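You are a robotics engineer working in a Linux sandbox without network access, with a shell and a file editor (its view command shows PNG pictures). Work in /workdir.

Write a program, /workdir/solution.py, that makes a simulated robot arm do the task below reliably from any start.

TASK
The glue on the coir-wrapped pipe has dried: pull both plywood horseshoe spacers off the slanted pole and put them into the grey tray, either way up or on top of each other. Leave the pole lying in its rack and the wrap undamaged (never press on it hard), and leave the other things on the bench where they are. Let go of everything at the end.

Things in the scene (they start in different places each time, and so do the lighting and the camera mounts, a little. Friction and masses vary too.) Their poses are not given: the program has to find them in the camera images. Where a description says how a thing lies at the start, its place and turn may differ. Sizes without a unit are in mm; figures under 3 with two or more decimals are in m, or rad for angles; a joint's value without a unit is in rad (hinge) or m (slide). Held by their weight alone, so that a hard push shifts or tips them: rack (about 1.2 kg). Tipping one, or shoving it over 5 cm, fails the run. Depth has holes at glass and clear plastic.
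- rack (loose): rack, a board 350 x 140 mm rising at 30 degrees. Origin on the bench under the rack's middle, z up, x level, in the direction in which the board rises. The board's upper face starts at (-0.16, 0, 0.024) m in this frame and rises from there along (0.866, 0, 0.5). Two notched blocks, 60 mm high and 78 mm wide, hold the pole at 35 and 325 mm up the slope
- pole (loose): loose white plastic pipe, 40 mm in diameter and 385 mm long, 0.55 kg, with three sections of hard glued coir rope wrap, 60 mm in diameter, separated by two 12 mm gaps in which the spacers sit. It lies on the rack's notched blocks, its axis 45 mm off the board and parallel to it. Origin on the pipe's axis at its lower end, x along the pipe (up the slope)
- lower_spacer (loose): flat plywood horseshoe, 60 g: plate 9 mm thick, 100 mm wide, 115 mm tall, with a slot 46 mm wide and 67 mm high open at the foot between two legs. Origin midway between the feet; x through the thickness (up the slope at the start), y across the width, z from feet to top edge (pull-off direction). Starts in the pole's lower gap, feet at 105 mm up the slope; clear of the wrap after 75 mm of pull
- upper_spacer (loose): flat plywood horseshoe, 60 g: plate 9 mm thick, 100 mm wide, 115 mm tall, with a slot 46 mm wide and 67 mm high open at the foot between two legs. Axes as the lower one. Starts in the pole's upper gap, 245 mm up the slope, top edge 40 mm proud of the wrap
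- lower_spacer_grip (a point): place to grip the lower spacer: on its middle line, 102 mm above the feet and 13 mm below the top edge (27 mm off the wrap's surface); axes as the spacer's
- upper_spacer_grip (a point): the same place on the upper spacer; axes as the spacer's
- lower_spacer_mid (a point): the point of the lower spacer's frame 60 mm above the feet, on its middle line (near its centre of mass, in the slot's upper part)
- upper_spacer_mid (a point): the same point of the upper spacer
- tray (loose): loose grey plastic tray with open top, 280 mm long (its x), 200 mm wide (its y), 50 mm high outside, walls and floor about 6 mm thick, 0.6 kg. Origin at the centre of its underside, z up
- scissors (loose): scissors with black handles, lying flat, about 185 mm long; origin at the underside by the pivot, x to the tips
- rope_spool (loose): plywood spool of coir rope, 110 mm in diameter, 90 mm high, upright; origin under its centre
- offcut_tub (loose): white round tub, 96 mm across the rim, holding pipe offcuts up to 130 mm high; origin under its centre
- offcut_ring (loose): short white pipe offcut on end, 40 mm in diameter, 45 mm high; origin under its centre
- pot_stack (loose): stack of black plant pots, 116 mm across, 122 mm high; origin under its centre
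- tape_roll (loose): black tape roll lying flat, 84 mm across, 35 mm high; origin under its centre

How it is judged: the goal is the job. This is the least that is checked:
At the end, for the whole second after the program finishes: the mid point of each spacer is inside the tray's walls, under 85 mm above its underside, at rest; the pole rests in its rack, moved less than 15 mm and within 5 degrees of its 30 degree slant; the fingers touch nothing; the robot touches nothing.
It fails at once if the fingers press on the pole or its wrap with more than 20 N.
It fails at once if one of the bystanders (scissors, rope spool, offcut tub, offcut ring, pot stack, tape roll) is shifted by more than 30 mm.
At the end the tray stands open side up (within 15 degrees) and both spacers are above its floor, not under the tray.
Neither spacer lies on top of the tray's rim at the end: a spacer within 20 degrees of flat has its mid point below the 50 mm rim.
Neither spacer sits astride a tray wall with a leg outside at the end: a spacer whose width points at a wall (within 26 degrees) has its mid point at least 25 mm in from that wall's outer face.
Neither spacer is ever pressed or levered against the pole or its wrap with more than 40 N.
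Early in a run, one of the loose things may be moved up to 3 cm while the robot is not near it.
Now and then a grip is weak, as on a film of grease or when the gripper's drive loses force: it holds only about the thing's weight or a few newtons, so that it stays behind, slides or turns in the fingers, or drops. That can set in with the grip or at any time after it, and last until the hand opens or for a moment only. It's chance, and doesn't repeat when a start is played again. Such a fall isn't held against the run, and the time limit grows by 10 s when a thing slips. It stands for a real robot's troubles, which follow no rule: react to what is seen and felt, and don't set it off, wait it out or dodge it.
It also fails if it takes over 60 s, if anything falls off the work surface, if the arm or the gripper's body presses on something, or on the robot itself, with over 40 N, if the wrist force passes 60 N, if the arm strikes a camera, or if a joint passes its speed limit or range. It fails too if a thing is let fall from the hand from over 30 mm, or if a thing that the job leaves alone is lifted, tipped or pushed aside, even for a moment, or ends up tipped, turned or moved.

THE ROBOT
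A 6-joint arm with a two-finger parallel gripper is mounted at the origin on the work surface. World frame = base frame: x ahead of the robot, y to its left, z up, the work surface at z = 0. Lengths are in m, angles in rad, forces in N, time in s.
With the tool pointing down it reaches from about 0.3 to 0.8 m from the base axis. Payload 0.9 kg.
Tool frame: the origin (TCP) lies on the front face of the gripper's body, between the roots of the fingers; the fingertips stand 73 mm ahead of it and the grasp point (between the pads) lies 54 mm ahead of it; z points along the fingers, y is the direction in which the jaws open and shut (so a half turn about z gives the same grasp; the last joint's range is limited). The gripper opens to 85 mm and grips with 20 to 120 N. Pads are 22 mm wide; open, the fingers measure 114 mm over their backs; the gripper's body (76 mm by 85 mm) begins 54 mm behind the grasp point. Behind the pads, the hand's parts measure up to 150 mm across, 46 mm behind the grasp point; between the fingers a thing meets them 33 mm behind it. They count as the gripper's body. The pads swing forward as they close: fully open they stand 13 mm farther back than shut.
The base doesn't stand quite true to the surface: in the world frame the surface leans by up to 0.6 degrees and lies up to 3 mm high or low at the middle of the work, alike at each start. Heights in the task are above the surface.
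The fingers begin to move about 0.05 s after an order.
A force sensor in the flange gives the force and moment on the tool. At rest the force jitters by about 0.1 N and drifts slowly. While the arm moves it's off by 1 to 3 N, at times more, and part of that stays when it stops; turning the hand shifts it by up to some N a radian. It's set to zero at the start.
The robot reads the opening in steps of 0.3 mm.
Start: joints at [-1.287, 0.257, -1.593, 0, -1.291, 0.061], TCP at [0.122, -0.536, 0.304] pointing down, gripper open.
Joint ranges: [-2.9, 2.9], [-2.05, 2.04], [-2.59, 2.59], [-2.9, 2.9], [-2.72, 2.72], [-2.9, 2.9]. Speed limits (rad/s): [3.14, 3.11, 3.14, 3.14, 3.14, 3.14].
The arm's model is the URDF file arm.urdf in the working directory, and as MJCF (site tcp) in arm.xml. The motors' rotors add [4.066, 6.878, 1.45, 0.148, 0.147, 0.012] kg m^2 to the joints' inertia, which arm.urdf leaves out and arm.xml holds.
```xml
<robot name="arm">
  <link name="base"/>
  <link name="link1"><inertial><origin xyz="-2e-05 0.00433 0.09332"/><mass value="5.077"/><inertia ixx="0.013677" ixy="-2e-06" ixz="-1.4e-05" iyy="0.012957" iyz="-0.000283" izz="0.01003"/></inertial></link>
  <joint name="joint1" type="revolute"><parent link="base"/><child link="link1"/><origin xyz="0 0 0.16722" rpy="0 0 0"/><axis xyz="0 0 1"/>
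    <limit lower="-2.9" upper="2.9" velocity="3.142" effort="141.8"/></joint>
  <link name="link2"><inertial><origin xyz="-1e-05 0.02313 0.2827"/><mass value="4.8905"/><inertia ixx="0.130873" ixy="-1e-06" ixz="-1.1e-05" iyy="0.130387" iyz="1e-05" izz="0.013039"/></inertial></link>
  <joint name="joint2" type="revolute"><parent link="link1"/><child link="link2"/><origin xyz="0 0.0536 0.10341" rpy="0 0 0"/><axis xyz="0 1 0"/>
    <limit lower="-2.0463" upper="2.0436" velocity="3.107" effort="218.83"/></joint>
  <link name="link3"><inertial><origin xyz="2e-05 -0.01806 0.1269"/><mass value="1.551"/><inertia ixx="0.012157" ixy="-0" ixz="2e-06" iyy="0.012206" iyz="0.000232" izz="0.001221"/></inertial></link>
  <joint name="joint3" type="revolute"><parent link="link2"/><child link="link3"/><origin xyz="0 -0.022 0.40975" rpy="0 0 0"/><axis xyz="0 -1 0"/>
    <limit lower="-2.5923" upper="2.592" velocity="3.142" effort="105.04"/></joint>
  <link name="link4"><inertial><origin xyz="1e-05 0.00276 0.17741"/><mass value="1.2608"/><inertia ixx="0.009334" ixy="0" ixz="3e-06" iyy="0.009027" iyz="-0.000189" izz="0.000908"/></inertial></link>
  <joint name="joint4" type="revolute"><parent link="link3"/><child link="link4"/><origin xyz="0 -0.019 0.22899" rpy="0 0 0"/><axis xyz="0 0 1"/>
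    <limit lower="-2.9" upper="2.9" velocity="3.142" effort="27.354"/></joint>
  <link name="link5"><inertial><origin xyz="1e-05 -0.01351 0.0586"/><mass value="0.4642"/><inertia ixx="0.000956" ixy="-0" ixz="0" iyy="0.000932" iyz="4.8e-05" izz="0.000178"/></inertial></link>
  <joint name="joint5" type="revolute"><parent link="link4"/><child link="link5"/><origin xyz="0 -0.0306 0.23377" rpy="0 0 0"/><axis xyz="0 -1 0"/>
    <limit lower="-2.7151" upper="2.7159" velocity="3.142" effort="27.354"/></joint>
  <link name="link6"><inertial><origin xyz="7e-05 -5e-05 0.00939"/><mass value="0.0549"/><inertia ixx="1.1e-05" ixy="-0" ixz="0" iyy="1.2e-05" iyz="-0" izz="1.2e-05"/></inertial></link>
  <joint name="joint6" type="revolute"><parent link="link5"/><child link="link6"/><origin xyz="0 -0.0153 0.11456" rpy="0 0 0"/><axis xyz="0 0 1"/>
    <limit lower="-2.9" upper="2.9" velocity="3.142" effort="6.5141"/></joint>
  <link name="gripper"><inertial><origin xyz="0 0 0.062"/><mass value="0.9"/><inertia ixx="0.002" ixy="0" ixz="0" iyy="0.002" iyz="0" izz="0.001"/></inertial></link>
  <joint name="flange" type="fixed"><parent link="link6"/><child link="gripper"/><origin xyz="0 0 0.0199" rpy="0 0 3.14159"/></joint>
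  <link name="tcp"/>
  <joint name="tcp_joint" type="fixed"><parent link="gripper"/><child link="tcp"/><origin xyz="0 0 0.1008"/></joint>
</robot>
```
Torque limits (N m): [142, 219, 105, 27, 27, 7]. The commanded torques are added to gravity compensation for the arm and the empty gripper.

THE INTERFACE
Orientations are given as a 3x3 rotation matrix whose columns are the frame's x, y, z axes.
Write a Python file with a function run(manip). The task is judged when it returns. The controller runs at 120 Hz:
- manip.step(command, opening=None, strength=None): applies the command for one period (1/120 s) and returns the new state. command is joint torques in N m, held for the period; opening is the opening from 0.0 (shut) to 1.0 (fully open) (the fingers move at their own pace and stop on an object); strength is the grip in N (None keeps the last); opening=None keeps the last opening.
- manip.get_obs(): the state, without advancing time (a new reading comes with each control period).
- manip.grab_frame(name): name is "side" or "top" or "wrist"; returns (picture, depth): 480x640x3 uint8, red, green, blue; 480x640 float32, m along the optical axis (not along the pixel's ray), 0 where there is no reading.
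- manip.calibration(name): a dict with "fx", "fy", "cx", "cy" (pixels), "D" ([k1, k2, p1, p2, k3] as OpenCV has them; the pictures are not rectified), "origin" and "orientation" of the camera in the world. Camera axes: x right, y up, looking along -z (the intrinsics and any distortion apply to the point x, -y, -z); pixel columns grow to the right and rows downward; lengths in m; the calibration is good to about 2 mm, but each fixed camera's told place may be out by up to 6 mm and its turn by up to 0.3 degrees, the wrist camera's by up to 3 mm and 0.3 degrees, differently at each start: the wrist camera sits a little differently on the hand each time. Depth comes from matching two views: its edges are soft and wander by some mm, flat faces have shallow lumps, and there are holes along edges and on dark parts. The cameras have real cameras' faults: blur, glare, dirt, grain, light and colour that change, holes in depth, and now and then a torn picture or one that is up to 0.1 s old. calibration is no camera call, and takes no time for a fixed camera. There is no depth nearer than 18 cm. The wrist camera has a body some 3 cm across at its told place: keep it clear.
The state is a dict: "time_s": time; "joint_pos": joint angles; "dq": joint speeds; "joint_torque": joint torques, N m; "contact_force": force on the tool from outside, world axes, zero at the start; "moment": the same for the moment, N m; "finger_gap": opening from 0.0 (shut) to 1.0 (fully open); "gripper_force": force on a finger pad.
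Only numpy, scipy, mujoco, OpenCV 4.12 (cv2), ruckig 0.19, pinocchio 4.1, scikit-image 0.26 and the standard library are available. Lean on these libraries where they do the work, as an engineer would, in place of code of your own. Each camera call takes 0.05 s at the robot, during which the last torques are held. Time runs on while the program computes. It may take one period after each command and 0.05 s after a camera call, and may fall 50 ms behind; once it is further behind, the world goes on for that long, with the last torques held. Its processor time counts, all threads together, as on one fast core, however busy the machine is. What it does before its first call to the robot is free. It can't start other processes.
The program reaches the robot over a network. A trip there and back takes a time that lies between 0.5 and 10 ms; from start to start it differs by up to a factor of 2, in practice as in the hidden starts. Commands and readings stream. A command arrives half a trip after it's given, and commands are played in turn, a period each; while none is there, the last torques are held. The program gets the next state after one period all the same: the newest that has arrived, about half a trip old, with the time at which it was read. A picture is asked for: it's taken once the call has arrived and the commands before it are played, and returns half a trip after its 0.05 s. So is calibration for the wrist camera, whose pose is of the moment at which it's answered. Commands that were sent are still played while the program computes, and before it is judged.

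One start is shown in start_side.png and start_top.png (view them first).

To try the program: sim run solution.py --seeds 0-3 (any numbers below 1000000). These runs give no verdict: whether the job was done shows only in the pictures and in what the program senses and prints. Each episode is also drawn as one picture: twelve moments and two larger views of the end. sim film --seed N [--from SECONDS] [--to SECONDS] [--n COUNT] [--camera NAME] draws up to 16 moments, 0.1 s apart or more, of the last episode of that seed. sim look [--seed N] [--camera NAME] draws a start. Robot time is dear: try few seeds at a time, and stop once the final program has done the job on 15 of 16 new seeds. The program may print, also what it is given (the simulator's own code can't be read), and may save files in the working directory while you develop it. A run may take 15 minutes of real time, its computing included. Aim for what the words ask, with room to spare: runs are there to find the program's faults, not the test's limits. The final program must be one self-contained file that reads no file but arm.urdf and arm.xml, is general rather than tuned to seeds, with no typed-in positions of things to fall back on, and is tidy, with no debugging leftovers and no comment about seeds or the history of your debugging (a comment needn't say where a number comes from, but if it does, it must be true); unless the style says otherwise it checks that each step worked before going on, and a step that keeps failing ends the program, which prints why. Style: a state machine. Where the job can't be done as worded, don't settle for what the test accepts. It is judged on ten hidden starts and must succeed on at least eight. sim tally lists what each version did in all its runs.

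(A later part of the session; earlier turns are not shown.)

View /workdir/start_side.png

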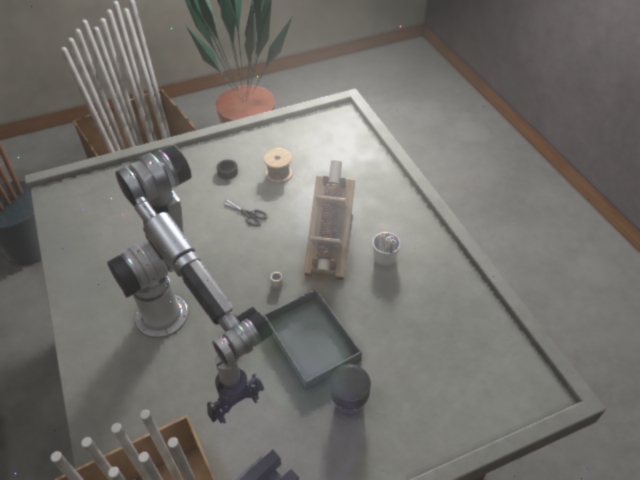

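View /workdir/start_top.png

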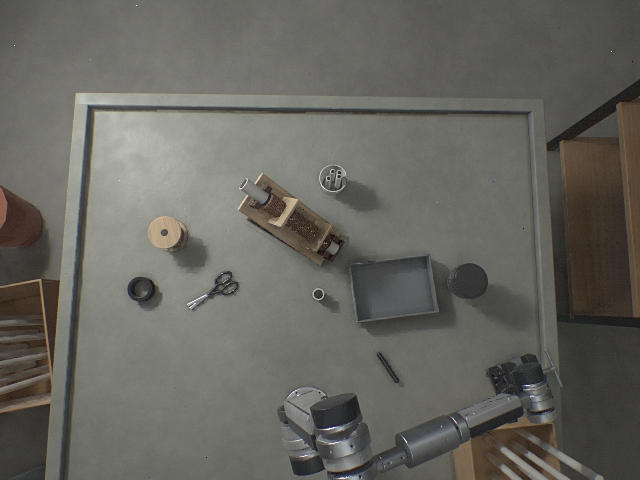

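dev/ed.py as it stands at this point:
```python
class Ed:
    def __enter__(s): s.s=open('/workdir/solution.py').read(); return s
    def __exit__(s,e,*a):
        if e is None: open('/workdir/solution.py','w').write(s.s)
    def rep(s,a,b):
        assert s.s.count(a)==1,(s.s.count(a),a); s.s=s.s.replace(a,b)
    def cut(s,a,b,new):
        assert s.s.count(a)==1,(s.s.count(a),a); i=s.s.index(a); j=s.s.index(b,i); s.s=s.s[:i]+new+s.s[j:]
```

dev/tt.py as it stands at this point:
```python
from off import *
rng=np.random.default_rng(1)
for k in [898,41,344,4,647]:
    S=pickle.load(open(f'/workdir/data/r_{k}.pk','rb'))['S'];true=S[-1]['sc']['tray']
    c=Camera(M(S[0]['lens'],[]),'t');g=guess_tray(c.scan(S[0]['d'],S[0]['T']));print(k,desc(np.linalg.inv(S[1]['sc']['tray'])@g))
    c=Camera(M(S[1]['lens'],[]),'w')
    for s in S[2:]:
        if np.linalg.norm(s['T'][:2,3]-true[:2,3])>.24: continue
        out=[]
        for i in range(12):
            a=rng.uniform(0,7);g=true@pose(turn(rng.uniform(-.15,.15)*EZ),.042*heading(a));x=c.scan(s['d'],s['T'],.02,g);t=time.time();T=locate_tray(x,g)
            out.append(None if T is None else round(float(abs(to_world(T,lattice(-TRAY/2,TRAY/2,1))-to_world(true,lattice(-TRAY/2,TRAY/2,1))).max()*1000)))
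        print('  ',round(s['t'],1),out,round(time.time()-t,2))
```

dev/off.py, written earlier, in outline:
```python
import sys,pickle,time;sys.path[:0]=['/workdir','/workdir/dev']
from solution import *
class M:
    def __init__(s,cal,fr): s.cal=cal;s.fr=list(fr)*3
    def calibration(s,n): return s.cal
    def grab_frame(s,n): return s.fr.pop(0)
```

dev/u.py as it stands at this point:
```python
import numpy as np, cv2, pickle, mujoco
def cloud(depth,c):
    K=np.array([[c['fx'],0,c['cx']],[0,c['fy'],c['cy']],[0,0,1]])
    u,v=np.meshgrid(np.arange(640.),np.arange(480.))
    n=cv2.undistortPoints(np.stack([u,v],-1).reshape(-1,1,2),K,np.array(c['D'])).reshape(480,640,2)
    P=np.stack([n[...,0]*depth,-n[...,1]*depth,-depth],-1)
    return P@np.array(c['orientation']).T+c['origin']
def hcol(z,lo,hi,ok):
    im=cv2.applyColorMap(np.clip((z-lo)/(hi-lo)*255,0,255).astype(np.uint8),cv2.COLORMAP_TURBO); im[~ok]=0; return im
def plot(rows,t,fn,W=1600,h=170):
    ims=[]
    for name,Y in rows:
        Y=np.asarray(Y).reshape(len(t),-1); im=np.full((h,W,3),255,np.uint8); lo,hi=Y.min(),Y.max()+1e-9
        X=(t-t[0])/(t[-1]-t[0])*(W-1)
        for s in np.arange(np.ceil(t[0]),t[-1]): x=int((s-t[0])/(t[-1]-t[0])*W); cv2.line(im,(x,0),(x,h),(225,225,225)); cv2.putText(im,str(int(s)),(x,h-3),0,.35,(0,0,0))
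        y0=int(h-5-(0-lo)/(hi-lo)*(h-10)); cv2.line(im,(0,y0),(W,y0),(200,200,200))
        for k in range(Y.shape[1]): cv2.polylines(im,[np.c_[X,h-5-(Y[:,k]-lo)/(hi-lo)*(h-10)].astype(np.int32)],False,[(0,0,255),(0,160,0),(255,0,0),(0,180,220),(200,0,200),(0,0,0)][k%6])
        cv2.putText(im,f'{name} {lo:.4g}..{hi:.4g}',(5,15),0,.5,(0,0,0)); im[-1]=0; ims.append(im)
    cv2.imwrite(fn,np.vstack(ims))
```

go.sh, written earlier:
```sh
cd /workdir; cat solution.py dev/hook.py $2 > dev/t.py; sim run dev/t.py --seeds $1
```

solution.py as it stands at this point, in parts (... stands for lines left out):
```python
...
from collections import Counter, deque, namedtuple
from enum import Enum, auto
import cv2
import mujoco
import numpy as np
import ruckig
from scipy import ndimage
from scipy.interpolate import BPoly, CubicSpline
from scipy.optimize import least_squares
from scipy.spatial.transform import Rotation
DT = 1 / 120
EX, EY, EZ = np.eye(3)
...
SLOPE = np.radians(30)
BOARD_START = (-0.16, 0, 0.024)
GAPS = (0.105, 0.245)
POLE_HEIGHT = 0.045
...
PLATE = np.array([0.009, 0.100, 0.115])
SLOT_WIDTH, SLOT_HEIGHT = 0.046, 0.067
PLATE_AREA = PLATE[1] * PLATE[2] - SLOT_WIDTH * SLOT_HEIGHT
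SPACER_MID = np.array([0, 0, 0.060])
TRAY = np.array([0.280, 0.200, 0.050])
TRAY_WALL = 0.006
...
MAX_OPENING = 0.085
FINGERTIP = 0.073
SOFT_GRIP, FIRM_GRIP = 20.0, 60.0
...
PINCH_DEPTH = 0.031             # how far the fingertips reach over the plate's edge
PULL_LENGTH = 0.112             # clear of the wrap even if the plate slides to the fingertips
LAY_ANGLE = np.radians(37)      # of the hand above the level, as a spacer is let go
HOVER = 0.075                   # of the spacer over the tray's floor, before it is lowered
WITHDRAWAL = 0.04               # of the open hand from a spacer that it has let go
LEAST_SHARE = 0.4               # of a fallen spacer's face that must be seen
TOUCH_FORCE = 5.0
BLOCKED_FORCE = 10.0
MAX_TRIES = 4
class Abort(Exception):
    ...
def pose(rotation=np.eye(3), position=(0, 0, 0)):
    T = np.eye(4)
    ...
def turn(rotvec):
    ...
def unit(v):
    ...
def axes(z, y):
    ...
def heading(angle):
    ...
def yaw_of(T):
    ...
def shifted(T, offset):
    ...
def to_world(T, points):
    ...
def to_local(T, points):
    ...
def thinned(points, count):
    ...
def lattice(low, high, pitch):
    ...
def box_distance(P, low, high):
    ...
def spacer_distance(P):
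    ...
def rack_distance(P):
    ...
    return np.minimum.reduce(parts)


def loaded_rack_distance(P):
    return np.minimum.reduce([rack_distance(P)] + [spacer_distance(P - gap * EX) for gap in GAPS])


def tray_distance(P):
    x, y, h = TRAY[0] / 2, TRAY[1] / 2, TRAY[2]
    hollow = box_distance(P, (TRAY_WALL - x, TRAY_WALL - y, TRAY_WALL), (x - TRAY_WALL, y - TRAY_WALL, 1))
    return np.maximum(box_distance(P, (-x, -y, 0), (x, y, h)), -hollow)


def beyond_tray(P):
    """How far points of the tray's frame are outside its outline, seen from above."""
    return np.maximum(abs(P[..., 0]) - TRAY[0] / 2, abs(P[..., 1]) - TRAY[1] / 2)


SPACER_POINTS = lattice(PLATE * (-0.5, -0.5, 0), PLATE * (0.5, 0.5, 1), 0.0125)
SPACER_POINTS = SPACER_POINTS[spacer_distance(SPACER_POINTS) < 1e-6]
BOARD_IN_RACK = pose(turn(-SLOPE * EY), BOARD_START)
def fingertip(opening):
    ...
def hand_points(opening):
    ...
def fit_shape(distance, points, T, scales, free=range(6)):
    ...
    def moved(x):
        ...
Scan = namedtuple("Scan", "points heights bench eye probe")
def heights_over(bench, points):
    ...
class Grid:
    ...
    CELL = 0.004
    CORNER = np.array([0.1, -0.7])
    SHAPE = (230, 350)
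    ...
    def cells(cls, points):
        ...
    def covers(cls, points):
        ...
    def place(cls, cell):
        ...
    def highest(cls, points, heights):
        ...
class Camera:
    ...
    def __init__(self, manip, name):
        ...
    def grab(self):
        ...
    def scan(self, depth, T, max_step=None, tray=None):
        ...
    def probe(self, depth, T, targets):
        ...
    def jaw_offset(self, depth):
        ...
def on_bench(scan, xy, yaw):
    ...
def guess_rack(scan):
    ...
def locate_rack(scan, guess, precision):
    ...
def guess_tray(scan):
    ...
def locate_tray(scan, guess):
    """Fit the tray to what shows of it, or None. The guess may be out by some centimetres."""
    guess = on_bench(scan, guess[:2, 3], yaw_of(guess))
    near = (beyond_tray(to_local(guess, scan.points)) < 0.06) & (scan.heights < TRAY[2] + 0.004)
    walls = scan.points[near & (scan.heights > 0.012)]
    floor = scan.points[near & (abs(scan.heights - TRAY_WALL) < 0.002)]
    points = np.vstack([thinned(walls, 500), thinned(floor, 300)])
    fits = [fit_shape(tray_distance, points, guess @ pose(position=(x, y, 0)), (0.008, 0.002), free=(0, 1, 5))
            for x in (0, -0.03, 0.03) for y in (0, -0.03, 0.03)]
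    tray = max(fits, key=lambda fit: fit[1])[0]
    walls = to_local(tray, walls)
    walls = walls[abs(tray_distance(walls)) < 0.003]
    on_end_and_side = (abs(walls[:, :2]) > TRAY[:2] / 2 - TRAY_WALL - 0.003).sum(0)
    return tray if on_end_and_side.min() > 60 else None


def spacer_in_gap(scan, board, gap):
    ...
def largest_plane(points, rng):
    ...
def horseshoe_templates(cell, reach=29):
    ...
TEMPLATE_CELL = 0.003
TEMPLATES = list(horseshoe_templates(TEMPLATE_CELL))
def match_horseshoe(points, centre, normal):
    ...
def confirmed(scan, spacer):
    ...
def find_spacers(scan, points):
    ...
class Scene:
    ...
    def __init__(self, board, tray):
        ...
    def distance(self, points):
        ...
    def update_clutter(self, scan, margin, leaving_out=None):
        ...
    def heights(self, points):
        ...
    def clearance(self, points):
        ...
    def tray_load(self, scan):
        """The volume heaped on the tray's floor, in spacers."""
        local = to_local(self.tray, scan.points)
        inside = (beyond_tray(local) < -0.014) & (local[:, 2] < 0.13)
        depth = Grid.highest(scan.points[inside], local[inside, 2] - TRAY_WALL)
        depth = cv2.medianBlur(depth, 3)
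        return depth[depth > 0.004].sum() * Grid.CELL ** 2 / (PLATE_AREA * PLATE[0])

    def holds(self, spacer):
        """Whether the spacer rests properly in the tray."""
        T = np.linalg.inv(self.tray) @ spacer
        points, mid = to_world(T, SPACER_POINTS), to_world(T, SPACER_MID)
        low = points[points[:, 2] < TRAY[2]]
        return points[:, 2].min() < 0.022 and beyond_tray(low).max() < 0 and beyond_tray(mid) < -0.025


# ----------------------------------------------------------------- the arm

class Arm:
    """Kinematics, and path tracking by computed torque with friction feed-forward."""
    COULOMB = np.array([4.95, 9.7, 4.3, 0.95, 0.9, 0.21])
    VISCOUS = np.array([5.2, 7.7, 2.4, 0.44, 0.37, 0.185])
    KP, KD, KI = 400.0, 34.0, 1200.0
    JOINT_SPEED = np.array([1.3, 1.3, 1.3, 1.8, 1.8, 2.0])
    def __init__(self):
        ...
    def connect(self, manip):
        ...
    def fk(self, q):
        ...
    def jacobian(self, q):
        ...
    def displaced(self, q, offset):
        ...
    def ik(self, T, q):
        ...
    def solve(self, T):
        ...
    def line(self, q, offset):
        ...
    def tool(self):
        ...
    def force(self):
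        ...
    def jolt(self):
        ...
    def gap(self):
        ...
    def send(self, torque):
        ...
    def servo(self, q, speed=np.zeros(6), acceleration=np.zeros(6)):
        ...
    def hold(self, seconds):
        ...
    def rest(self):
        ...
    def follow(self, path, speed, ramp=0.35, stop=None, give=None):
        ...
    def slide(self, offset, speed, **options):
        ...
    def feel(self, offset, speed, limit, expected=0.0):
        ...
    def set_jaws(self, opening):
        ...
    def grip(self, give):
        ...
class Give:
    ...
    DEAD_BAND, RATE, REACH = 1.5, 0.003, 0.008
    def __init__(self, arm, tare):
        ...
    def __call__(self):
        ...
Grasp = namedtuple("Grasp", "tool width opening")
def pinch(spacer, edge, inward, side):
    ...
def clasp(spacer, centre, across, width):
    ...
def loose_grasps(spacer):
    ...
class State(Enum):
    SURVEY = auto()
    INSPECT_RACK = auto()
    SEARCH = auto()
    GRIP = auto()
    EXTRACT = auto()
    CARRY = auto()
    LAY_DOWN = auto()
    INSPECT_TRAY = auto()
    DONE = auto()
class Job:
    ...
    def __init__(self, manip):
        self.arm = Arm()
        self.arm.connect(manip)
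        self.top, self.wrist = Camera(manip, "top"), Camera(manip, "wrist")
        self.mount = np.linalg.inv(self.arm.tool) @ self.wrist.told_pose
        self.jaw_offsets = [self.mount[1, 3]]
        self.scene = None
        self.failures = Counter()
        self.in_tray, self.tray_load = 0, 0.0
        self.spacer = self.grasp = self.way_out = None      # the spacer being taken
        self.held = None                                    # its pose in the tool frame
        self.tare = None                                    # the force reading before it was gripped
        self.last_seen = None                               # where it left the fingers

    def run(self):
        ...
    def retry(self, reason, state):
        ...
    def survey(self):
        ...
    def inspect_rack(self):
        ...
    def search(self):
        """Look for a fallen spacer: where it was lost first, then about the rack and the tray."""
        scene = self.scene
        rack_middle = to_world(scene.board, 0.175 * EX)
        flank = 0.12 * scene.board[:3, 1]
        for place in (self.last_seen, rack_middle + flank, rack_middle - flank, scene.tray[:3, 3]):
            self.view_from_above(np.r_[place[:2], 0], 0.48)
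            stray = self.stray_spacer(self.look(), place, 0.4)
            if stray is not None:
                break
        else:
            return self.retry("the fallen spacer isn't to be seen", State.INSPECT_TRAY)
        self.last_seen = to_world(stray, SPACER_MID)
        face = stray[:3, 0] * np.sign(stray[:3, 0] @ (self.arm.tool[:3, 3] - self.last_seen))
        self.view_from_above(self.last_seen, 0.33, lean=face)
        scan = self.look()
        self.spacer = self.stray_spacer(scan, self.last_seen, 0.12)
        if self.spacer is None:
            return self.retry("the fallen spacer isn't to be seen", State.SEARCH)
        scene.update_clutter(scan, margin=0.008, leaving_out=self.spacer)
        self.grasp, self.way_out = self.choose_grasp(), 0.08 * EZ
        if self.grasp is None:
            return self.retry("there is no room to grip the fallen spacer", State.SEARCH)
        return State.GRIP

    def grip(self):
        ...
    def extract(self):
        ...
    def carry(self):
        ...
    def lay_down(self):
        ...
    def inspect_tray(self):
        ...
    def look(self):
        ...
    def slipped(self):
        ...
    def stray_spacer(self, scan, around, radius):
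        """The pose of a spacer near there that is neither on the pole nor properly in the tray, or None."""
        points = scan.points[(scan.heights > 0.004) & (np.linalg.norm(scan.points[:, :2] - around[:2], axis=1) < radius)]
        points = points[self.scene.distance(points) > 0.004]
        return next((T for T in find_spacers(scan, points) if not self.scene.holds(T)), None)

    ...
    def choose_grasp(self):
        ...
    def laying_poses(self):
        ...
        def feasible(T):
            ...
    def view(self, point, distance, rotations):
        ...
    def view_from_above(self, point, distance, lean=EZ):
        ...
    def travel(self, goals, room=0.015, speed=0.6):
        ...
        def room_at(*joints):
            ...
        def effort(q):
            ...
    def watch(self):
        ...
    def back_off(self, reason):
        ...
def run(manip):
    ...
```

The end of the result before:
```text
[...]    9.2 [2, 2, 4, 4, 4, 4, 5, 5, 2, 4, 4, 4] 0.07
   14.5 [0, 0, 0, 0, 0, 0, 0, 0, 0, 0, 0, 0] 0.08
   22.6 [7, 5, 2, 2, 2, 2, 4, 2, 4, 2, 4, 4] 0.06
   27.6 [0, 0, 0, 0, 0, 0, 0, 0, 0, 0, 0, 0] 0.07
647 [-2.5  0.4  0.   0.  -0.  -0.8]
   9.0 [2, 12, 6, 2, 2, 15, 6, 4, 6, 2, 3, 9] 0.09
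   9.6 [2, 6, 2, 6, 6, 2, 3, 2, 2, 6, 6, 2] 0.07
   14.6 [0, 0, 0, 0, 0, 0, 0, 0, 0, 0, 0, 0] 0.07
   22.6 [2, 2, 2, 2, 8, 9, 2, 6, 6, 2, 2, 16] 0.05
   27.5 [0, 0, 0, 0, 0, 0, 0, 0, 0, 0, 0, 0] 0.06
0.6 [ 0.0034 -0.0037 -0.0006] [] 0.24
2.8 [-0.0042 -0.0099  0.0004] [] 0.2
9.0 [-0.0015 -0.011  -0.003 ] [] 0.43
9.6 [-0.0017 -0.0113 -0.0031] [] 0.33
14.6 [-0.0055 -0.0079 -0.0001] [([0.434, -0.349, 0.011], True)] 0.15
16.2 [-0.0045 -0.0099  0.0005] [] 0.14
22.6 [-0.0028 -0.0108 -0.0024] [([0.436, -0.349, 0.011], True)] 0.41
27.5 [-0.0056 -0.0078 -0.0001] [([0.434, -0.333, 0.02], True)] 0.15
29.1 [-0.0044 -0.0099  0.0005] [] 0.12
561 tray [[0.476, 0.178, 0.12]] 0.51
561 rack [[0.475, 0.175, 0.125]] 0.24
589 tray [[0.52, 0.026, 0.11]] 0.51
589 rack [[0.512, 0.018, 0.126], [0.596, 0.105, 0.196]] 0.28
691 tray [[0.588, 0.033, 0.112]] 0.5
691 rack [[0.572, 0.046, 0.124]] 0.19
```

```bash
cd /workdir; python - <<'E'
import sys;sys.path.insert(0,'dev')
from ed import Ed
with Ed() as e:
    e.cut("def tray_distance","def beyond_tray",'''def tray_inside_distance(P):
    """The floor, the walls' inner faces and the rim: what a camera over the tray can see."""
    x, y = TRAY[:2] / 2 - TRAY_WALL
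    return np.maximum(P[:, 2] - TRAY[2], -box_distance(P, (-x, -y, TRAY_WALL), (x, y, 1)))


def tray_distance(P):
    return np.maximum(box_distance(P, TRAY * (-0.5, -0.5, 0), TRAY * (0.5, 0.5, 1)), tray_inside_distance(P))


''')
    e.cut("    near = (beyond_tray(to_local(guess","    walls = to_local(tray, walls)",'''    near = beyond_tray(to_local(guess, scan.points)) < 0.06
    top = cv2.dilate(Grid.highest(scan.points[near], scan.heights[near]), np.ones((3, 3)))
    near &= top[Grid.cells(scan.points)] < TRAY[2] + 0.01       # leaves out taller neighbours
    walls = scan.points[near & (scan.heights > 0.012)]
    floor = scan.points[near & (abs(scan.heights - TRAY_WALL) < 0.002)]
    points = np.vstack([thinned(walls, 500), thinned(floor, 300)])
    fits = [fit_shape(tray_inside_distance, points, guess @ pose(position=(x, y, 0)), (0.012, 0.004, 0.0015), (0, 1, 5))
            for x in (0, -0.03, 0.03) for y in (0, -0.03, 0.03)]
    tray = max(fits, key=lambda fit: fit[1])[0]
''')
E
python dev/tt.py
```

```text
898 [-0.3 -0.9 -0.   0.  -0.  -0.7]
   8.6 [1, 1, 1, 1, 1, 1, 1, 1, 1, 1, 1, 1] 0.06
   13.6 [0, 0, 0, 0, 0, 0, 0, 0, 0, 0, 1, 0] 0.07
   21.4 [1, 1, 1, 3, 1, 1, 1, 1, 1, 1, 1, 1] 0.06
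   26.2 [0, 0, 0, 0, 0, 0, 0, 0, 0, 0, 0, 0] 0.06
41 [-3.8 -1.2  0.  -0.  -0.  -0.6]
   8.5 [2, 2, 2, 2, 2, 2, 2, 2, 2, 2, 2, 2] 0.06
   13.4 [0, 0, 0, 0, 0, 0, 0, 0, 0, 0, 0, 0] 0.06
   21.3 [2, 2, 2, 2, 2, 2, 2, 2, 2, 2, 2, 2] 0.06
   25.9 [0, 0, 0, 0, 0, 0, 0, 0, 0, 0, 0, 0] 0.06
344 [-0.3 -1.4  0.  -0.  -0.   1.3]
   8.3 [1, 1, 1, 1, 1, 1, 1, 1, 1, 1, 1, 1] 0.08
   8.9 [1, 1, 1, 1, 1, 1, 1, 1, 1, 1, 2, 1] 0.07
   13.8 [0, 0, 0, 0, 0, 0, 0, 0, 0, 0, 0, 0] 0.06
   21.5 [1, 1, 1, 1, 1, 1, 1, 1, 1, 1, 1, 1] 0.06
   26.1 [0, 0, 0, 0, 0, 0, 0, 0, 0, 0, 0, 0] 0.06
4 [-3.1  0.1  0.  -0.   0.   1.5]
   8.6 [2, 2, 2, 2, 2, 2, 2, 2, 2, 2, 2, 2] 0.07
   9.2 [2, 2, 2, 2, 2, 2, 2, 2, 2, 2, 2, 2] 0.06
   14.5 [0, 0, 0, 0, 0, 0, 0, 0, 0, 0, 0, 0] 0.05
   22.6 [2, 2, 2, 2, 2, 2, 2, 2, 2, 2, 2, 2] 0.06
   27.6 [0, 0, 0, 0, 0, 0, 0, 0, 0, 0, 0, 0] 0.06
647 [-2.5  0.4  0.   0.  -0.  -0.8]
   9.0 [2, 2, 2, 2, 2, 2, 2, 2, 2, 2, 2, 2] 0.07
   9.6 [2, 2, 2, 2, 3, 2, 2, 2, 2, 2, 2, 2] 0.07
   14.6 [0, 0, 0, 0, 0, 0, 0, 0, 0, 0, 0, 0] 0.06
   22.6 [2, 2, 2, 2, 2, 2, 3, 2, 3, 2, 2, 2] 0.07
   27.5 [0, 0, 0, 0, 0, 0, 0, 0, 0, 0, 0, 0] 0.06
```

```bash
cd /workdir; cat > dev/drop.py <<'E'

_D={'t':None,'n':0}
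_ex=Job.extract
def _e(self):
    k=int(_S[0]['T'][0,3]*1e5)%1000;which,dt=_PLAN.get(k,_PLAN[None])
    if _D['n']==which:_D['t']=self.arm.state['time_s']+dt;print('         STAGED DROP at',round(_D['t'],1))
    _D['n']+=1;return _ex(self)
Job.extract=_e
_s2=Arm.send
def _s3(self,t):
    o=self.opening
    if _D['t'] is not None and 0<=self.state['time_s']-_D['t']<(0.3 if _PLAN.get('long') is None else .5): self.opening=max(o,.0125)
    _s2(self,t);self.opening=o
Arm.send=_s3
_cg=Job.choose_grasp
def _c(self):
    g=_cg(self);print('         grasp',None if g is None else (round(float(g.width),3),np.round(g.tool[:3,2],2)));return g
Job.choose_grasp=_c
E
echo "_PLAN={None:(0,2.2),898:(0,2.2),41:(0,1.35),344:(1,2.3),4:(0,.6)}" > dev/plan.py; bash dev/go.sh 1-4 "dev/drop.py dev/plan.py" | grep -v "tray \["
```

```text
seed 1: ran (25.33 s, 0.72 s of it while the program computed)
  peaks (forces smoothed over 0.04 s; joint_speed as a share of its limit): {'wrist_N': 5.5, 'joint_speed': 0.55}
  printed:
      0.0 s  SURVEY
      0.5 s  INSPECT_RACK
      2.8 s  GRIP
      5.5 s  EXTRACT
             STAGED DROP at 7.7
      7.2 s  CARRY
             the spacer slipped on the way
      8.6 s  INSPECT_TRAY
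             found [0.407, -0.212, 0.009] 1.0
             load 1.16
     10.0 s  INSPECT_RACK
     11.4 s  GRIP
     14.2 s  EXTRACT
     15.8 s  CARRY
     17.7 s  LAY_DOWN
             touch, left 14.1
     21.2 s  INSPECT_TRAY
             found [0.393, -0.219, 0.018] 1.0
             load 2.78
     22.7 s  INSPECT_RACK
    Done: both spacers are in the tray and the pole is in its rack.
    id 898 t 24.0 jaw [ 8.6 10.1 10.  10.1 10.1 10. ]
seed 2: ran (20.64 s, 1.14 s of it while the program computed)
  peaks (forces smoothed over 0.04 s; joint_speed as a share of its limit): {'wrist_N': 7.25, 'joint_speed': 0.57}
  printed:
      0.0 s  SURVEY
      0.5 s  INSPECT_RACK
      2.6 s  GRIP
      5.4 s  EXTRACT
             STAGED DROP at 6.7
      7.0 s  CARRY
             the spacer slipped on the way
      8.5 s  INSPECT_TRAY
             load 0.0
             the spacer isn't in the tray
      9.8 s  INSPECT_RACK
     11.2 s  SEARCH
             found [0.443, -0.018, 0.002] 1.0
             found [0.443, -0.018, 0.002] 1.0
             grasp None
             there is no room to grip the fallen spacer
     13.3 s  SEARCH
             found [0.443, -0.018, 0.002] 1.0
             found [0.443, -0.018, 0.002] 1.0
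             grasp None
             there is no room to grip the fallen spacer
     15.3 s  SEARCH
             found [0.443, -0.018, 0.002] 1.0
             found [0.443, -0.018, 0.002] 1.0
             grasp None
             there is no room to grip the fallen spacer
     17.3 s  SEARCH
             found [0.443, -0.019, 0.002] 1.0
             found [0.443, -0.018, 0.002] 1.0
             grasp None
    Stopped: there is no room to grip the fallen spacer (4 times).
    id 41 t 19.3 jaw [8.6 7.5 7.6 7.5 7.6 7.5 7.5 7.5 7.5 7.5 7.6 7.6]
seed 3: ran (25.7 s, 1.01 s of it while the program computed)
  peaks (forces smoothed over 0.04 s; joint_speed as a share of its limit): {'wrist_N': 5.76, 'joint_speed': 0.57}
  printed:
      0.0 s  SURVEY
      0.6 s  INSPECT_RACK
      2.5 s  GRIP
      5.3 s  EXTRACT
      6.9 s  CARRY
      9.2 s  LAY_DOWN
             touch, left 4.6
     13.0 s  INSPECT_TRAY
             found [0.426, -0.38, 0.012] 1.0
             load 1.15
     14.3 s  INSPECT_RACK
     15.6 s  GRIP
     18.4 s  EXTRACT
             STAGED DROP at 20.7
     20.0 s  CARRY
             the spacer slipped on the way
     21.7 s  INSPECT_TRAY
             found [0.481, -0.292, 0.04] 0.96
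             found [0.426, -0.38, 0.012] 1.0
             load 5.25
     23.1 s  INSPECT_RACK
    Done: both spacers are in the tray and the pole is in its rack.
    id 344 t 24.4 jaw [8.6 8.  8.  7.8 7.9 7.9]
seed 4: ran (36.05 s, 1.0 s of it while the program computed)
  peaks (forces smoothed over 0.04 s; joint_speed as a share of its limit): {'wrist_N': 6.77, 'joint_speed': 0.62}
  printed:
      0.0 s  SURVEY
      0.5 s  INSPECT_RACK
      2.6 s  GRIP
      5.4 s  EXTRACT
             STAGED DROP at 6.0
             the spacer slipped as it was drawn out
      6.7 s  INSPECT_RACK
      7.6 s  GRIP
     10.4 s  EXTRACT
     12.1 s  CARRY
     14.4 s  LAY_DOWN
             touch, left 4.8
     18.2 s  INSPECT_TRAY
             found [0.578, -0.264, 0.007] 1.0
             load 1.13
     19.9 s  INSPECT_RACK
     21.6 s  GRIP
     24.3 s  EXTRACT
     26.0 s  CARRY
     27.8 s  LAY_DOWN
             touch, left 12.8
     31.4 s  INSPECT_TRAY
             found [0.567, -0.265, 0.016] 1.0
             load 2.49
     33.1 s  INSPECT_RACK
    Done: both spacers are in the tray and the pole is in its rack.
    id 4 t 34.8 jaw [8.6 7.9 8.  7.9 7.9 7.9 7.8]
seed 1 drawn, picture: /workdir/pics/film_19_1.png
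seed 2 drawn, picture: /workdir/pics/film_19_2.png
seed 3 drawn, picture: /workdir/pics/film_19_3.png
seed 4 drawn, picture: /workdir/pics/film_19_4.png
4 run
```

```bash
cd /workdir; sim film --seed 2 --from 6.6 --to 8.2 --n 12 --camera side; python - <<'E'
import cv2,numpy as np
cv2.imwrite('m.png',np.vstack([cv2.imread(f'pics/film_19_{i}.png')[675:] for i in (2,3)]))
E
```

View /workdir/m.png

```text
picture: /workdir/pics/part_2_2.png
```

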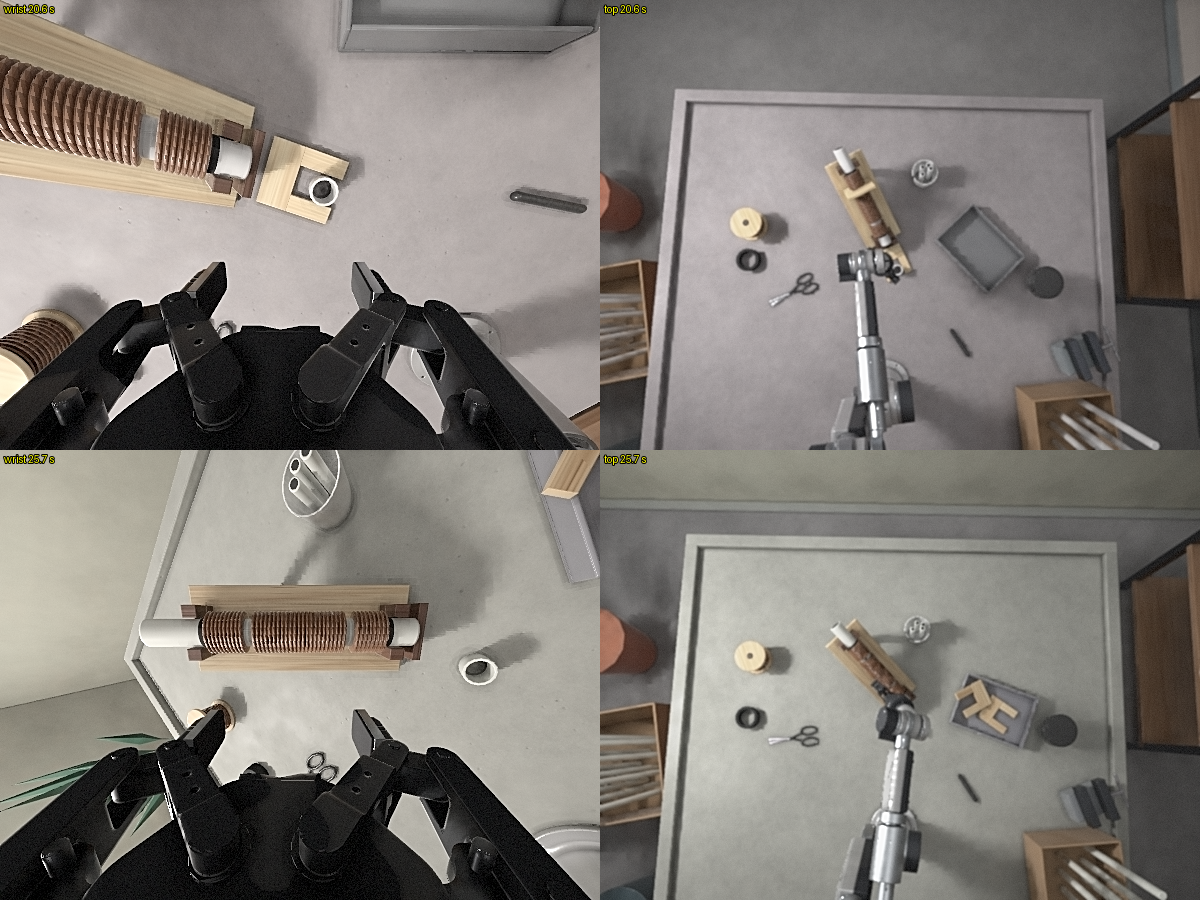

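```bash
cd /workdir; cat > dev/gg.py <<'E'
from off import *
from u import hcol
S=pickle.load(open(f'/workdir/data/r_{sys.argv[1]}.pk','rb'))['S'];print([round(s['t'],1) for s in S]);s=S[int(sys.argv[2])]
J=Job.__new__(Job);J.arm=Arm();sc=J.scene=Scene(None,None);sc.__dict__.update(s['sc'])
x=Camera(M(s['lens'],[]),'w').scan(s['d'],s['T'],.02,sc.tray);J.spacer=T=J.stray_spacer(x,s['T'][:3,3],.35);print(desc(T),sc.heights(to_world(T,SPACER_POINTS)).min())
sc.update_clutter(x,.008,T);H=sc.clutter;im=cv2.resize(hcol(H,-.01,.1,H>-1),None,fx=12,fy=12,interpolation=0)
px=lambda P:((P[:,:2]-Grid.CORNER)/Grid.CELL*12)[:,::-1].astype(int)
for p in px(to_world(T,SPACER_POINTS)):cv2.circle(im,tuple(map(int,p)),2,(255,255,255),-1)
for g in loose_grasps(T):
    if g.tool[2,2]>-.5: continue
    P=to_world(g.tool,hand_points(g.opening));h=sc.heights(P);b=H[Grid.cells(P)];d=sc.distance(P)
    print(g.width.round(3),to_local(T,to_world(g.tool,.07*EZ)).round(3),'known',d.min().round(4),hand_points(g.opening)[d.argmin()],'clut',(h-b)[b>0].min(initial=9).round(4),'h',h.min().round(4))
c=px(T[None,:3,3])[0];cv2.imwrite('/workdir/m.png',im[max(0,c[1]-400):c[1]+400,max(0,c[0]-400):c[0]+400]);print(J.choose_grasp())
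E
python dev/gg.py 41 5
```

View /workdir/m.png

```text
[0.0, 2.4, 9.5, 10.9, 12.0, 13.1, 14.1, 15.1, 16.1, 17.1, 18.1, 19.1]
[ 389.3  -45.2    2.3 -113.   -27.  -112.3] -0.004409093942708697
0.048 [-0.002 -0.     0.091] known -0.0149 [ 0.      0.0723 -0.02  ] clut -0.0403 h 0.0051
0.027 [0.    0.037 0.05 ] known 0.0195 [ 0.09  -0.012 -0.05 ] clut -0.042 h 0.0036
0.027 [0.    0.037 0.02 ] known 0.033 [ 0.09  -0.012 -0.05 ] clut -0.042 h 0.0036
0.027 [ 0.    -0.036  0.05 ] known 0.0156 [ 0.09   0.028 -0.05 ] clut -0.0415 h 0.0036
0.027 [ 0.    -0.037  0.02 ] known 0.0305 [ 0.09   0.028 -0.05 ] clut -0.0418 h 0.0036
0.048 [-0.002 -0.     0.091] known -0.0149 [ 0.     -0.0723 -0.02  ] clut -0.0403 h 0.0051
0.027 [0.    0.037 0.05 ] known 0.0257 [-0.038  0.043  0.   ] clut -0.042 h 0.0036
0.027 [0.    0.037 0.02 ] known 0.0449 [-0.038  0.043 -0.025] clut -0.042 h 0.0036
0.027 [ 0.    -0.036  0.05 ] known 0.0251 [-0.038  -0.0143  0.    ] clut -0.0415 h 0.0036
0.027 [ 0.    -0.037  0.02 ] known 0.0439 [-0.038 -0.043 -0.025] clut -0.0418 h 0.0036
None
```

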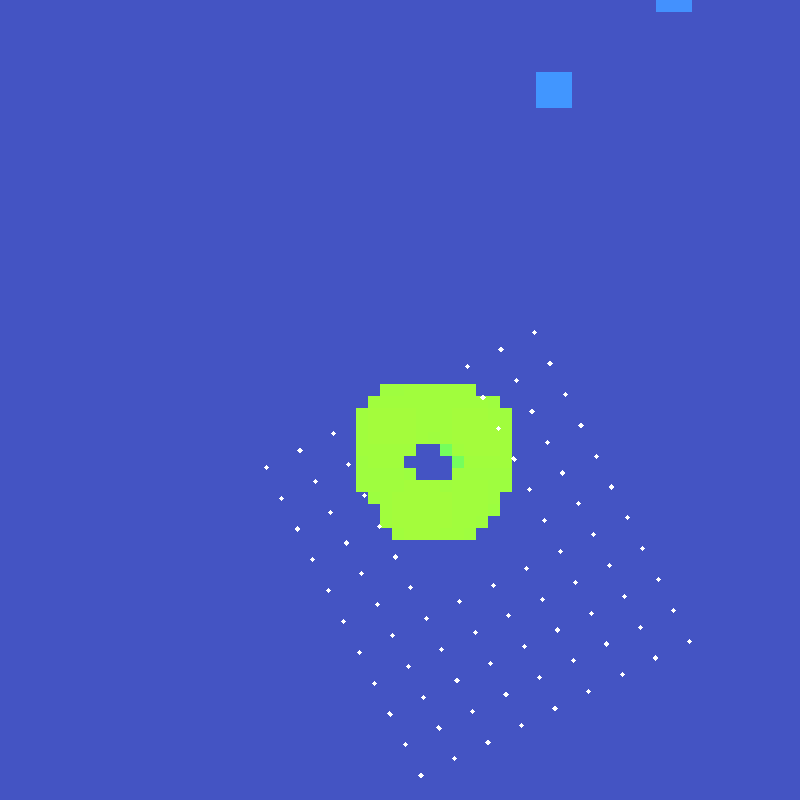

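```bash
cd /workdir; python - <<'E'
import sys;sys.path.insert(0,'dev')
from ed import Ed
with Ed() as e:
    e.cut("    def holds(self","# ----------------------------------------------------------------- the arm",'''    def holds(self, spacer, overhang):
        """Whether the spacer rests on the tray's floor or its load, jutting over the rim by at most overhang."""
        T = np.linalg.inv(self.tray) @ spacer
        points, mid = to_world(T, SPACER_POINTS), to_world(T, SPACER_MID)
        beyond = beyond_tray(points)
        return (points[:, 2].min() < 0.022 and beyond[points[:, 2] < TRAY[2] - 0.003].max() < 0
                and beyond.max() < overhang and beyond_tray(mid) < -0.025)


''')
    e.rep("self.scene.holds(T))","self.scene.holds(T, self.overhang))")
    e.rep("        self.in_tray, self.tray_load = 0, 0.0\n","        self.in_tray, self.tray_load = 0, 0.0\n        self.overhang = 0.005                               # allowed to a spacer that leans on the tray's wall\n")
    e.rep('''        if self.grasp is None:
''','''        if self.grasp is None and scene.holds(self.spacer, np.inf):
            self.overhang = np.inf
            return self.retry("a spacer leans on the tray's wall and can't be laid flat", State.INSPECT_TRAY)
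        if self.grasp is None:
''')
s=open('dev/drop.py').read().replace("_PLAN.get(k,_PLAN[None])","_PLAN.get(k,_PLAN[None][k%len(_PLAN[None])])");open('dev/drop.py','w').write(s)
E
echo "_PLAN={None:[(0,1.85),(1,1.9),(1,1.25),(0,1.9),(1,2.05)],344:(1,2.3),647:(0,1.85)}" > dev/plan.py; bash dev/go.sh 3,0,5,6,7,8 "dev/drop.py dev/plan.py" | grep -v "tray \["
```

```text
seed 3: ran (37.08 s, 1.24 s of it while the program computed)
  peaks (forces smoothed over 0.04 s; joint_speed as a share of its limit): {'wrist_N': 16.0, 'joint_speed': 0.57}
  printed:
      0.0 s  SURVEY
      0.4 s  INSPECT_RACK
      2.4 s  GRIP
      5.1 s  EXTRACT
      6.8 s  CARRY
      9.1 s  LAY_DOWN
             touch, left 4.8
     12.8 s  INSPECT_TRAY
             found [0.427, -0.381, 0.011] 1.0
             load 1.15
     14.2 s  INSPECT_RACK
     15.5 s  GRIP
     18.3 s  EXTRACT
             STAGED DROP at 20.6
     19.9 s  CARRY
             the spacer slipped on the way
     21.5 s  INSPECT_TRAY
             found [0.493, -0.286, 0.042] 0.92
             a spacer lies outside the tray
     22.8 s  SEARCH
             found [0.427, -0.38, 0.011] 1.0
             found [0.492, -0.282, 0.043] 0.92
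             found [0.492, -0.286, 0.042] 0.92
             grasp (0.027, array([ 0.31,  0.22, -0.92]))
     24.8 s  GRIP
     27.8 s  EXTRACT
     29.0 s  CARRY
     30.1 s  LAY_DOWN
             touch, left 15.9
     33.1 s  INSPECT_TRAY
             found [0.431, -0.362, 0.02] 1.0
             load 2.79
     34.4 s  INSPECT_RACK
    Done: both spacers are in the tray and the pole is in its rack.
    id 344 t 35.8 jaw [8.6 7.8 8.  7.9 8.  8.  8.  7.8 7.8]
seed 0: ran (41.18 s, 1.18 s of it while the program computed)
  peaks (forces smoothed over 0.04 s; joint_speed as a share of its limit): {'wrist_N': 14.72, 'joint_speed': 0.61}
  printed:
      0.0 s  SURVEY
      0.5 s  INSPECT_RACK
      2.8 s  GRIP
      5.5 s  EXTRACT
             STAGED DROP at 7.4
      7.2 s  CARRY
             the spacer slipped on the way
      8.8 s  INSPECT_TRAY
             load 0.0
             the spacer isn't in the tray
     10.1 s  INSPECT_RACK
     11.6 s  SEARCH
             found [0.536, -0.01, 0.003] 1.0
             found [0.535, -0.011, 0.002] 1.0
             grasp (0.048, array([ 0., -0., -1.]))
     13.8 s  GRIP
     17.9 s  EXTRACT
     19.1 s  CARRY
     20.7 s  LAY_DOWN
             touch, left 7.2
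     23.9 s  INSPECT_TRAY
             found [0.442, -0.32, 0.01] 1.0
             load 1.16
     25.1 s  INSPECT_RACK
     26.9 s  GRIP
     29.6 s  EXTRACT
     31.3 s  CARRY
     33.4 s  LAY_DOWN
             touch, left 5.8
     37.1 s  INSPECT_TRAY
             found [0.438, -0.335, 0.019] 1.0
             load 2.74
     38.4 s  INSPECT_RACK
    Done: both spacers are in the tray and the pole is in its rack.
    id 647 t 39.9 jaw [8.6 7.1 7.2 7.1 7.3 7.  7.  7.  7.1 7. ]
seed 5: ran (42.68 s, 1.39 s of it while the program computed)
  peaks (forces smoothed over 0.04 s; joint_speed as a share of its limit): {'wrist_N': 13.52, 'joint_speed': 0.62}
  printed:
      0.0 s  SURVEY
      0.5 s  INSPECT_RACK
      2.9 s  GRIP
      5.6 s  EXTRACT
      7.3 s  CARRY
     10.0 s  LAY_DOWN
             touch, left 6.7
     13.7 s  INSPECT_TRAY
             found [0.583, -0.291, 0.01] 1.0
             load 1.14
     15.1 s  INSPECT_RACK
     16.8 s  GRIP
     19.6 s  EXTRACT
             STAGED DROP at 20.8
     21.2 s  CARRY
             the spacer slipped on the way
     23.1 s  INSPECT_TRAY
             found [0.583, -0.291, 0.01] 1.0
             load 1.14
             the spacer isn't in the tray
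     24.6 s  INSPECT_RACK
     26.2 s  SEARCH
             found [0.315, 0.059, 0.002] 1.0
             found [0.315, 0.058, 0.001] 1.0
             grasp (0.027, array([-0.  , -0.01, -1.  ]))
     29.0 s  GRIP
     32.3 s  EXTRACT
     33.5 s  CARRY
     35.3 s  LAY_DOWN
             touch, left 15.6
     38.3 s  INSPECT_TRAY
             found [0.58, -0.266, 0.018] 1.0
             found [0.584, -0.288, 0.01] 1.0
             load 2.81
     39.5 s  INSPECT_RACK
    Done: both spacers are in the tray and the pole is in its rack.
    id 892 t 41.4 jaw [8.6 7.4 7.5 7.3 7.2 7.2 7.5 7.3 7.4 7.3]
seed 6: ran (38.81 s, 1.55 s of it while the program computed)
  peaks (forces smoothed over 0.04 s; joint_speed as a share of its limit): {'wrist_N': 13.8, 'joint_speed': 0.61}
  printed:
      0.0 s  SURVEY
      0.5 s  INSPECT_RACK
      2.8 s  GRIP
      5.5 s  EXTRACT
      7.2 s  CARRY
      9.6 s  LAY_DOWN
             touch, left 7.0
     13.3 s  INSPECT_TRAY
             found [0.519, -0.316, 0.012] 1.0
             load 1.16
     14.8 s  INSPECT_RACK
     16.3 s  GRIP
     19.1 s  EXTRACT
             STAGED DROP at 21.1
     20.7 s  CARRY
             the spacer slipped on the way
     22.5 s  INSPECT_TRAY
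             found [0.7, -0.096, 0.005] 1.0
             a spacer lies outside the tray
     23.9 s  SEARCH
             found [0.699, -0.096, 0.005] 1.0
             found [0.699, -0.096, 0.004] 1.0
             grasp (0.027, array([-0., -0., -1.]))
     26.1 s  GRIP
     29.0 s  EXTRACT
     30.2 s  CARRY
     31.6 s  LAY_DOWN
             touch, left 15.4
     34.6 s  INSPECT_TRAY
             found [0.521, -0.293, 0.021] 1.0
             found [0.519, -0.315, 0.012] 1.0
             load 2.85
     35.8 s  INSPECT_RACK
    Done: both spacers are in the tray and the pole is in its rack.
    id 609 t 37.5 jaw [8.6 7.  6.9 7.  6.9 7.  6.9 7.1 7. ]
seed 7: ran (38.81 s, 1.28 s of it while the program computed)
  peaks (forces smoothed over 0.04 s; joint_speed as a share of its limit): {'wrist_N': 13.18, 'joint_speed': 0.62}
  printed:
      0.0 s  SURVEY
      0.5 s  INSPECT_RACK
      2.6 s  GRIP
      5.4 s  EXTRACT
      7.0 s  CARRY
      9.5 s  LAY_DOWN
             touch, left 4.5
     13.3 s  INSPECT_TRAY
             found [0.64, -0.301, 0.01] 1.0
             load 1.15
     14.8 s  INSPECT_RACK
     16.4 s  GRIP
     19.2 s  EXTRACT
             STAGED DROP at 21.1
     20.9 s  CARRY
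             the spacer slipped on the way
     22.6 s  INSPECT_TRAY
             found [0.682, -0.119, 0.003] 1.0
             a spacer lies outside the tray
     24.2 s  SEARCH
             found [0.682, -0.119, 0.003] 1.0
             found [0.682, -0.119, 0.003] 1.0
             grasp (0.027, array([-0.  , -0.01, -1.  ]))
     26.4 s  GRIP
     29.1 s  EXTRACT
     30.4 s  CARRY
     31.7 s  LAY_DOWN
             touch, left 15.4
     34.7 s  INSPECT_TRAY
             found [0.619, -0.304, 0.019] 1.0
             load 2.66
     35.8 s  INSPECT_RACK
    Done: both spacers are in the tray and the pole is in its rack.
    id 576 t 37.5 jaw [8.6 8.8 8.7 8.8 8.6 8.9 8.8 8.9 8.9]
seed 8: ran (36.2 s, 1.12 s of it while the program computed)
  peaks (forces smoothed over 0.04 s; joint_speed as a share of its limit): {'wrist_N': 6.39, 'joint_speed': 0.57}
  printed:
      0.0 s  SURVEY
      0.5 s  INSPECT_RACK
      2.7 s  GRIP
      5.4 s  EXTRACT
             STAGED DROP at 7.3
             the spacer slipped as it was drawn out
      6.7 s  INSPECT_RACK
      7.6 s  GRIP
     10.3 s  EXTRACT
     12.0 s  CARRY
     14.5 s  LAY_DOWN
             touch, left 4.7
     18.3 s  INSPECT_TRAY
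             found [0.551, -0.371, 0.01] 1.0
             load 1.17
     19.8 s  INSPECT_RACK
     21.6 s  GRIP
     24.4 s  EXTRACT
     26.0 s  CARRY
     28.2 s  LAY_DOWN
             touch, left 6.9
     31.9 s  INSPECT_TRAY
             found [0.524, -0.39, 0.02] 1.0
             found [0.551, -0.369, 0.01] 1.0
             load 2.86
     33.3 s  INSPECT_RACK
    Done: both spacers are in the tray and the pole is in its rack.
    id 93 t 34.9 jaw [8.6 9.  9.  9.1 9.  9.  9. ]
seed 0 drawn, picture: /workdir/pics/film_25_0.png
seed 3 drawn, picture: /workdir/pics/film_25_3.png
seed 5 drawn, picture: /workdir/pics/film_25_5.png
seed 6 drawn, picture: /workdir/pics/film_25_6.png
seed 7 drawn, picture: /workdir/pics/film_25_7.png
seed 8 drawn, picture: /workdir/pics/film_25_8.png
6 run
```

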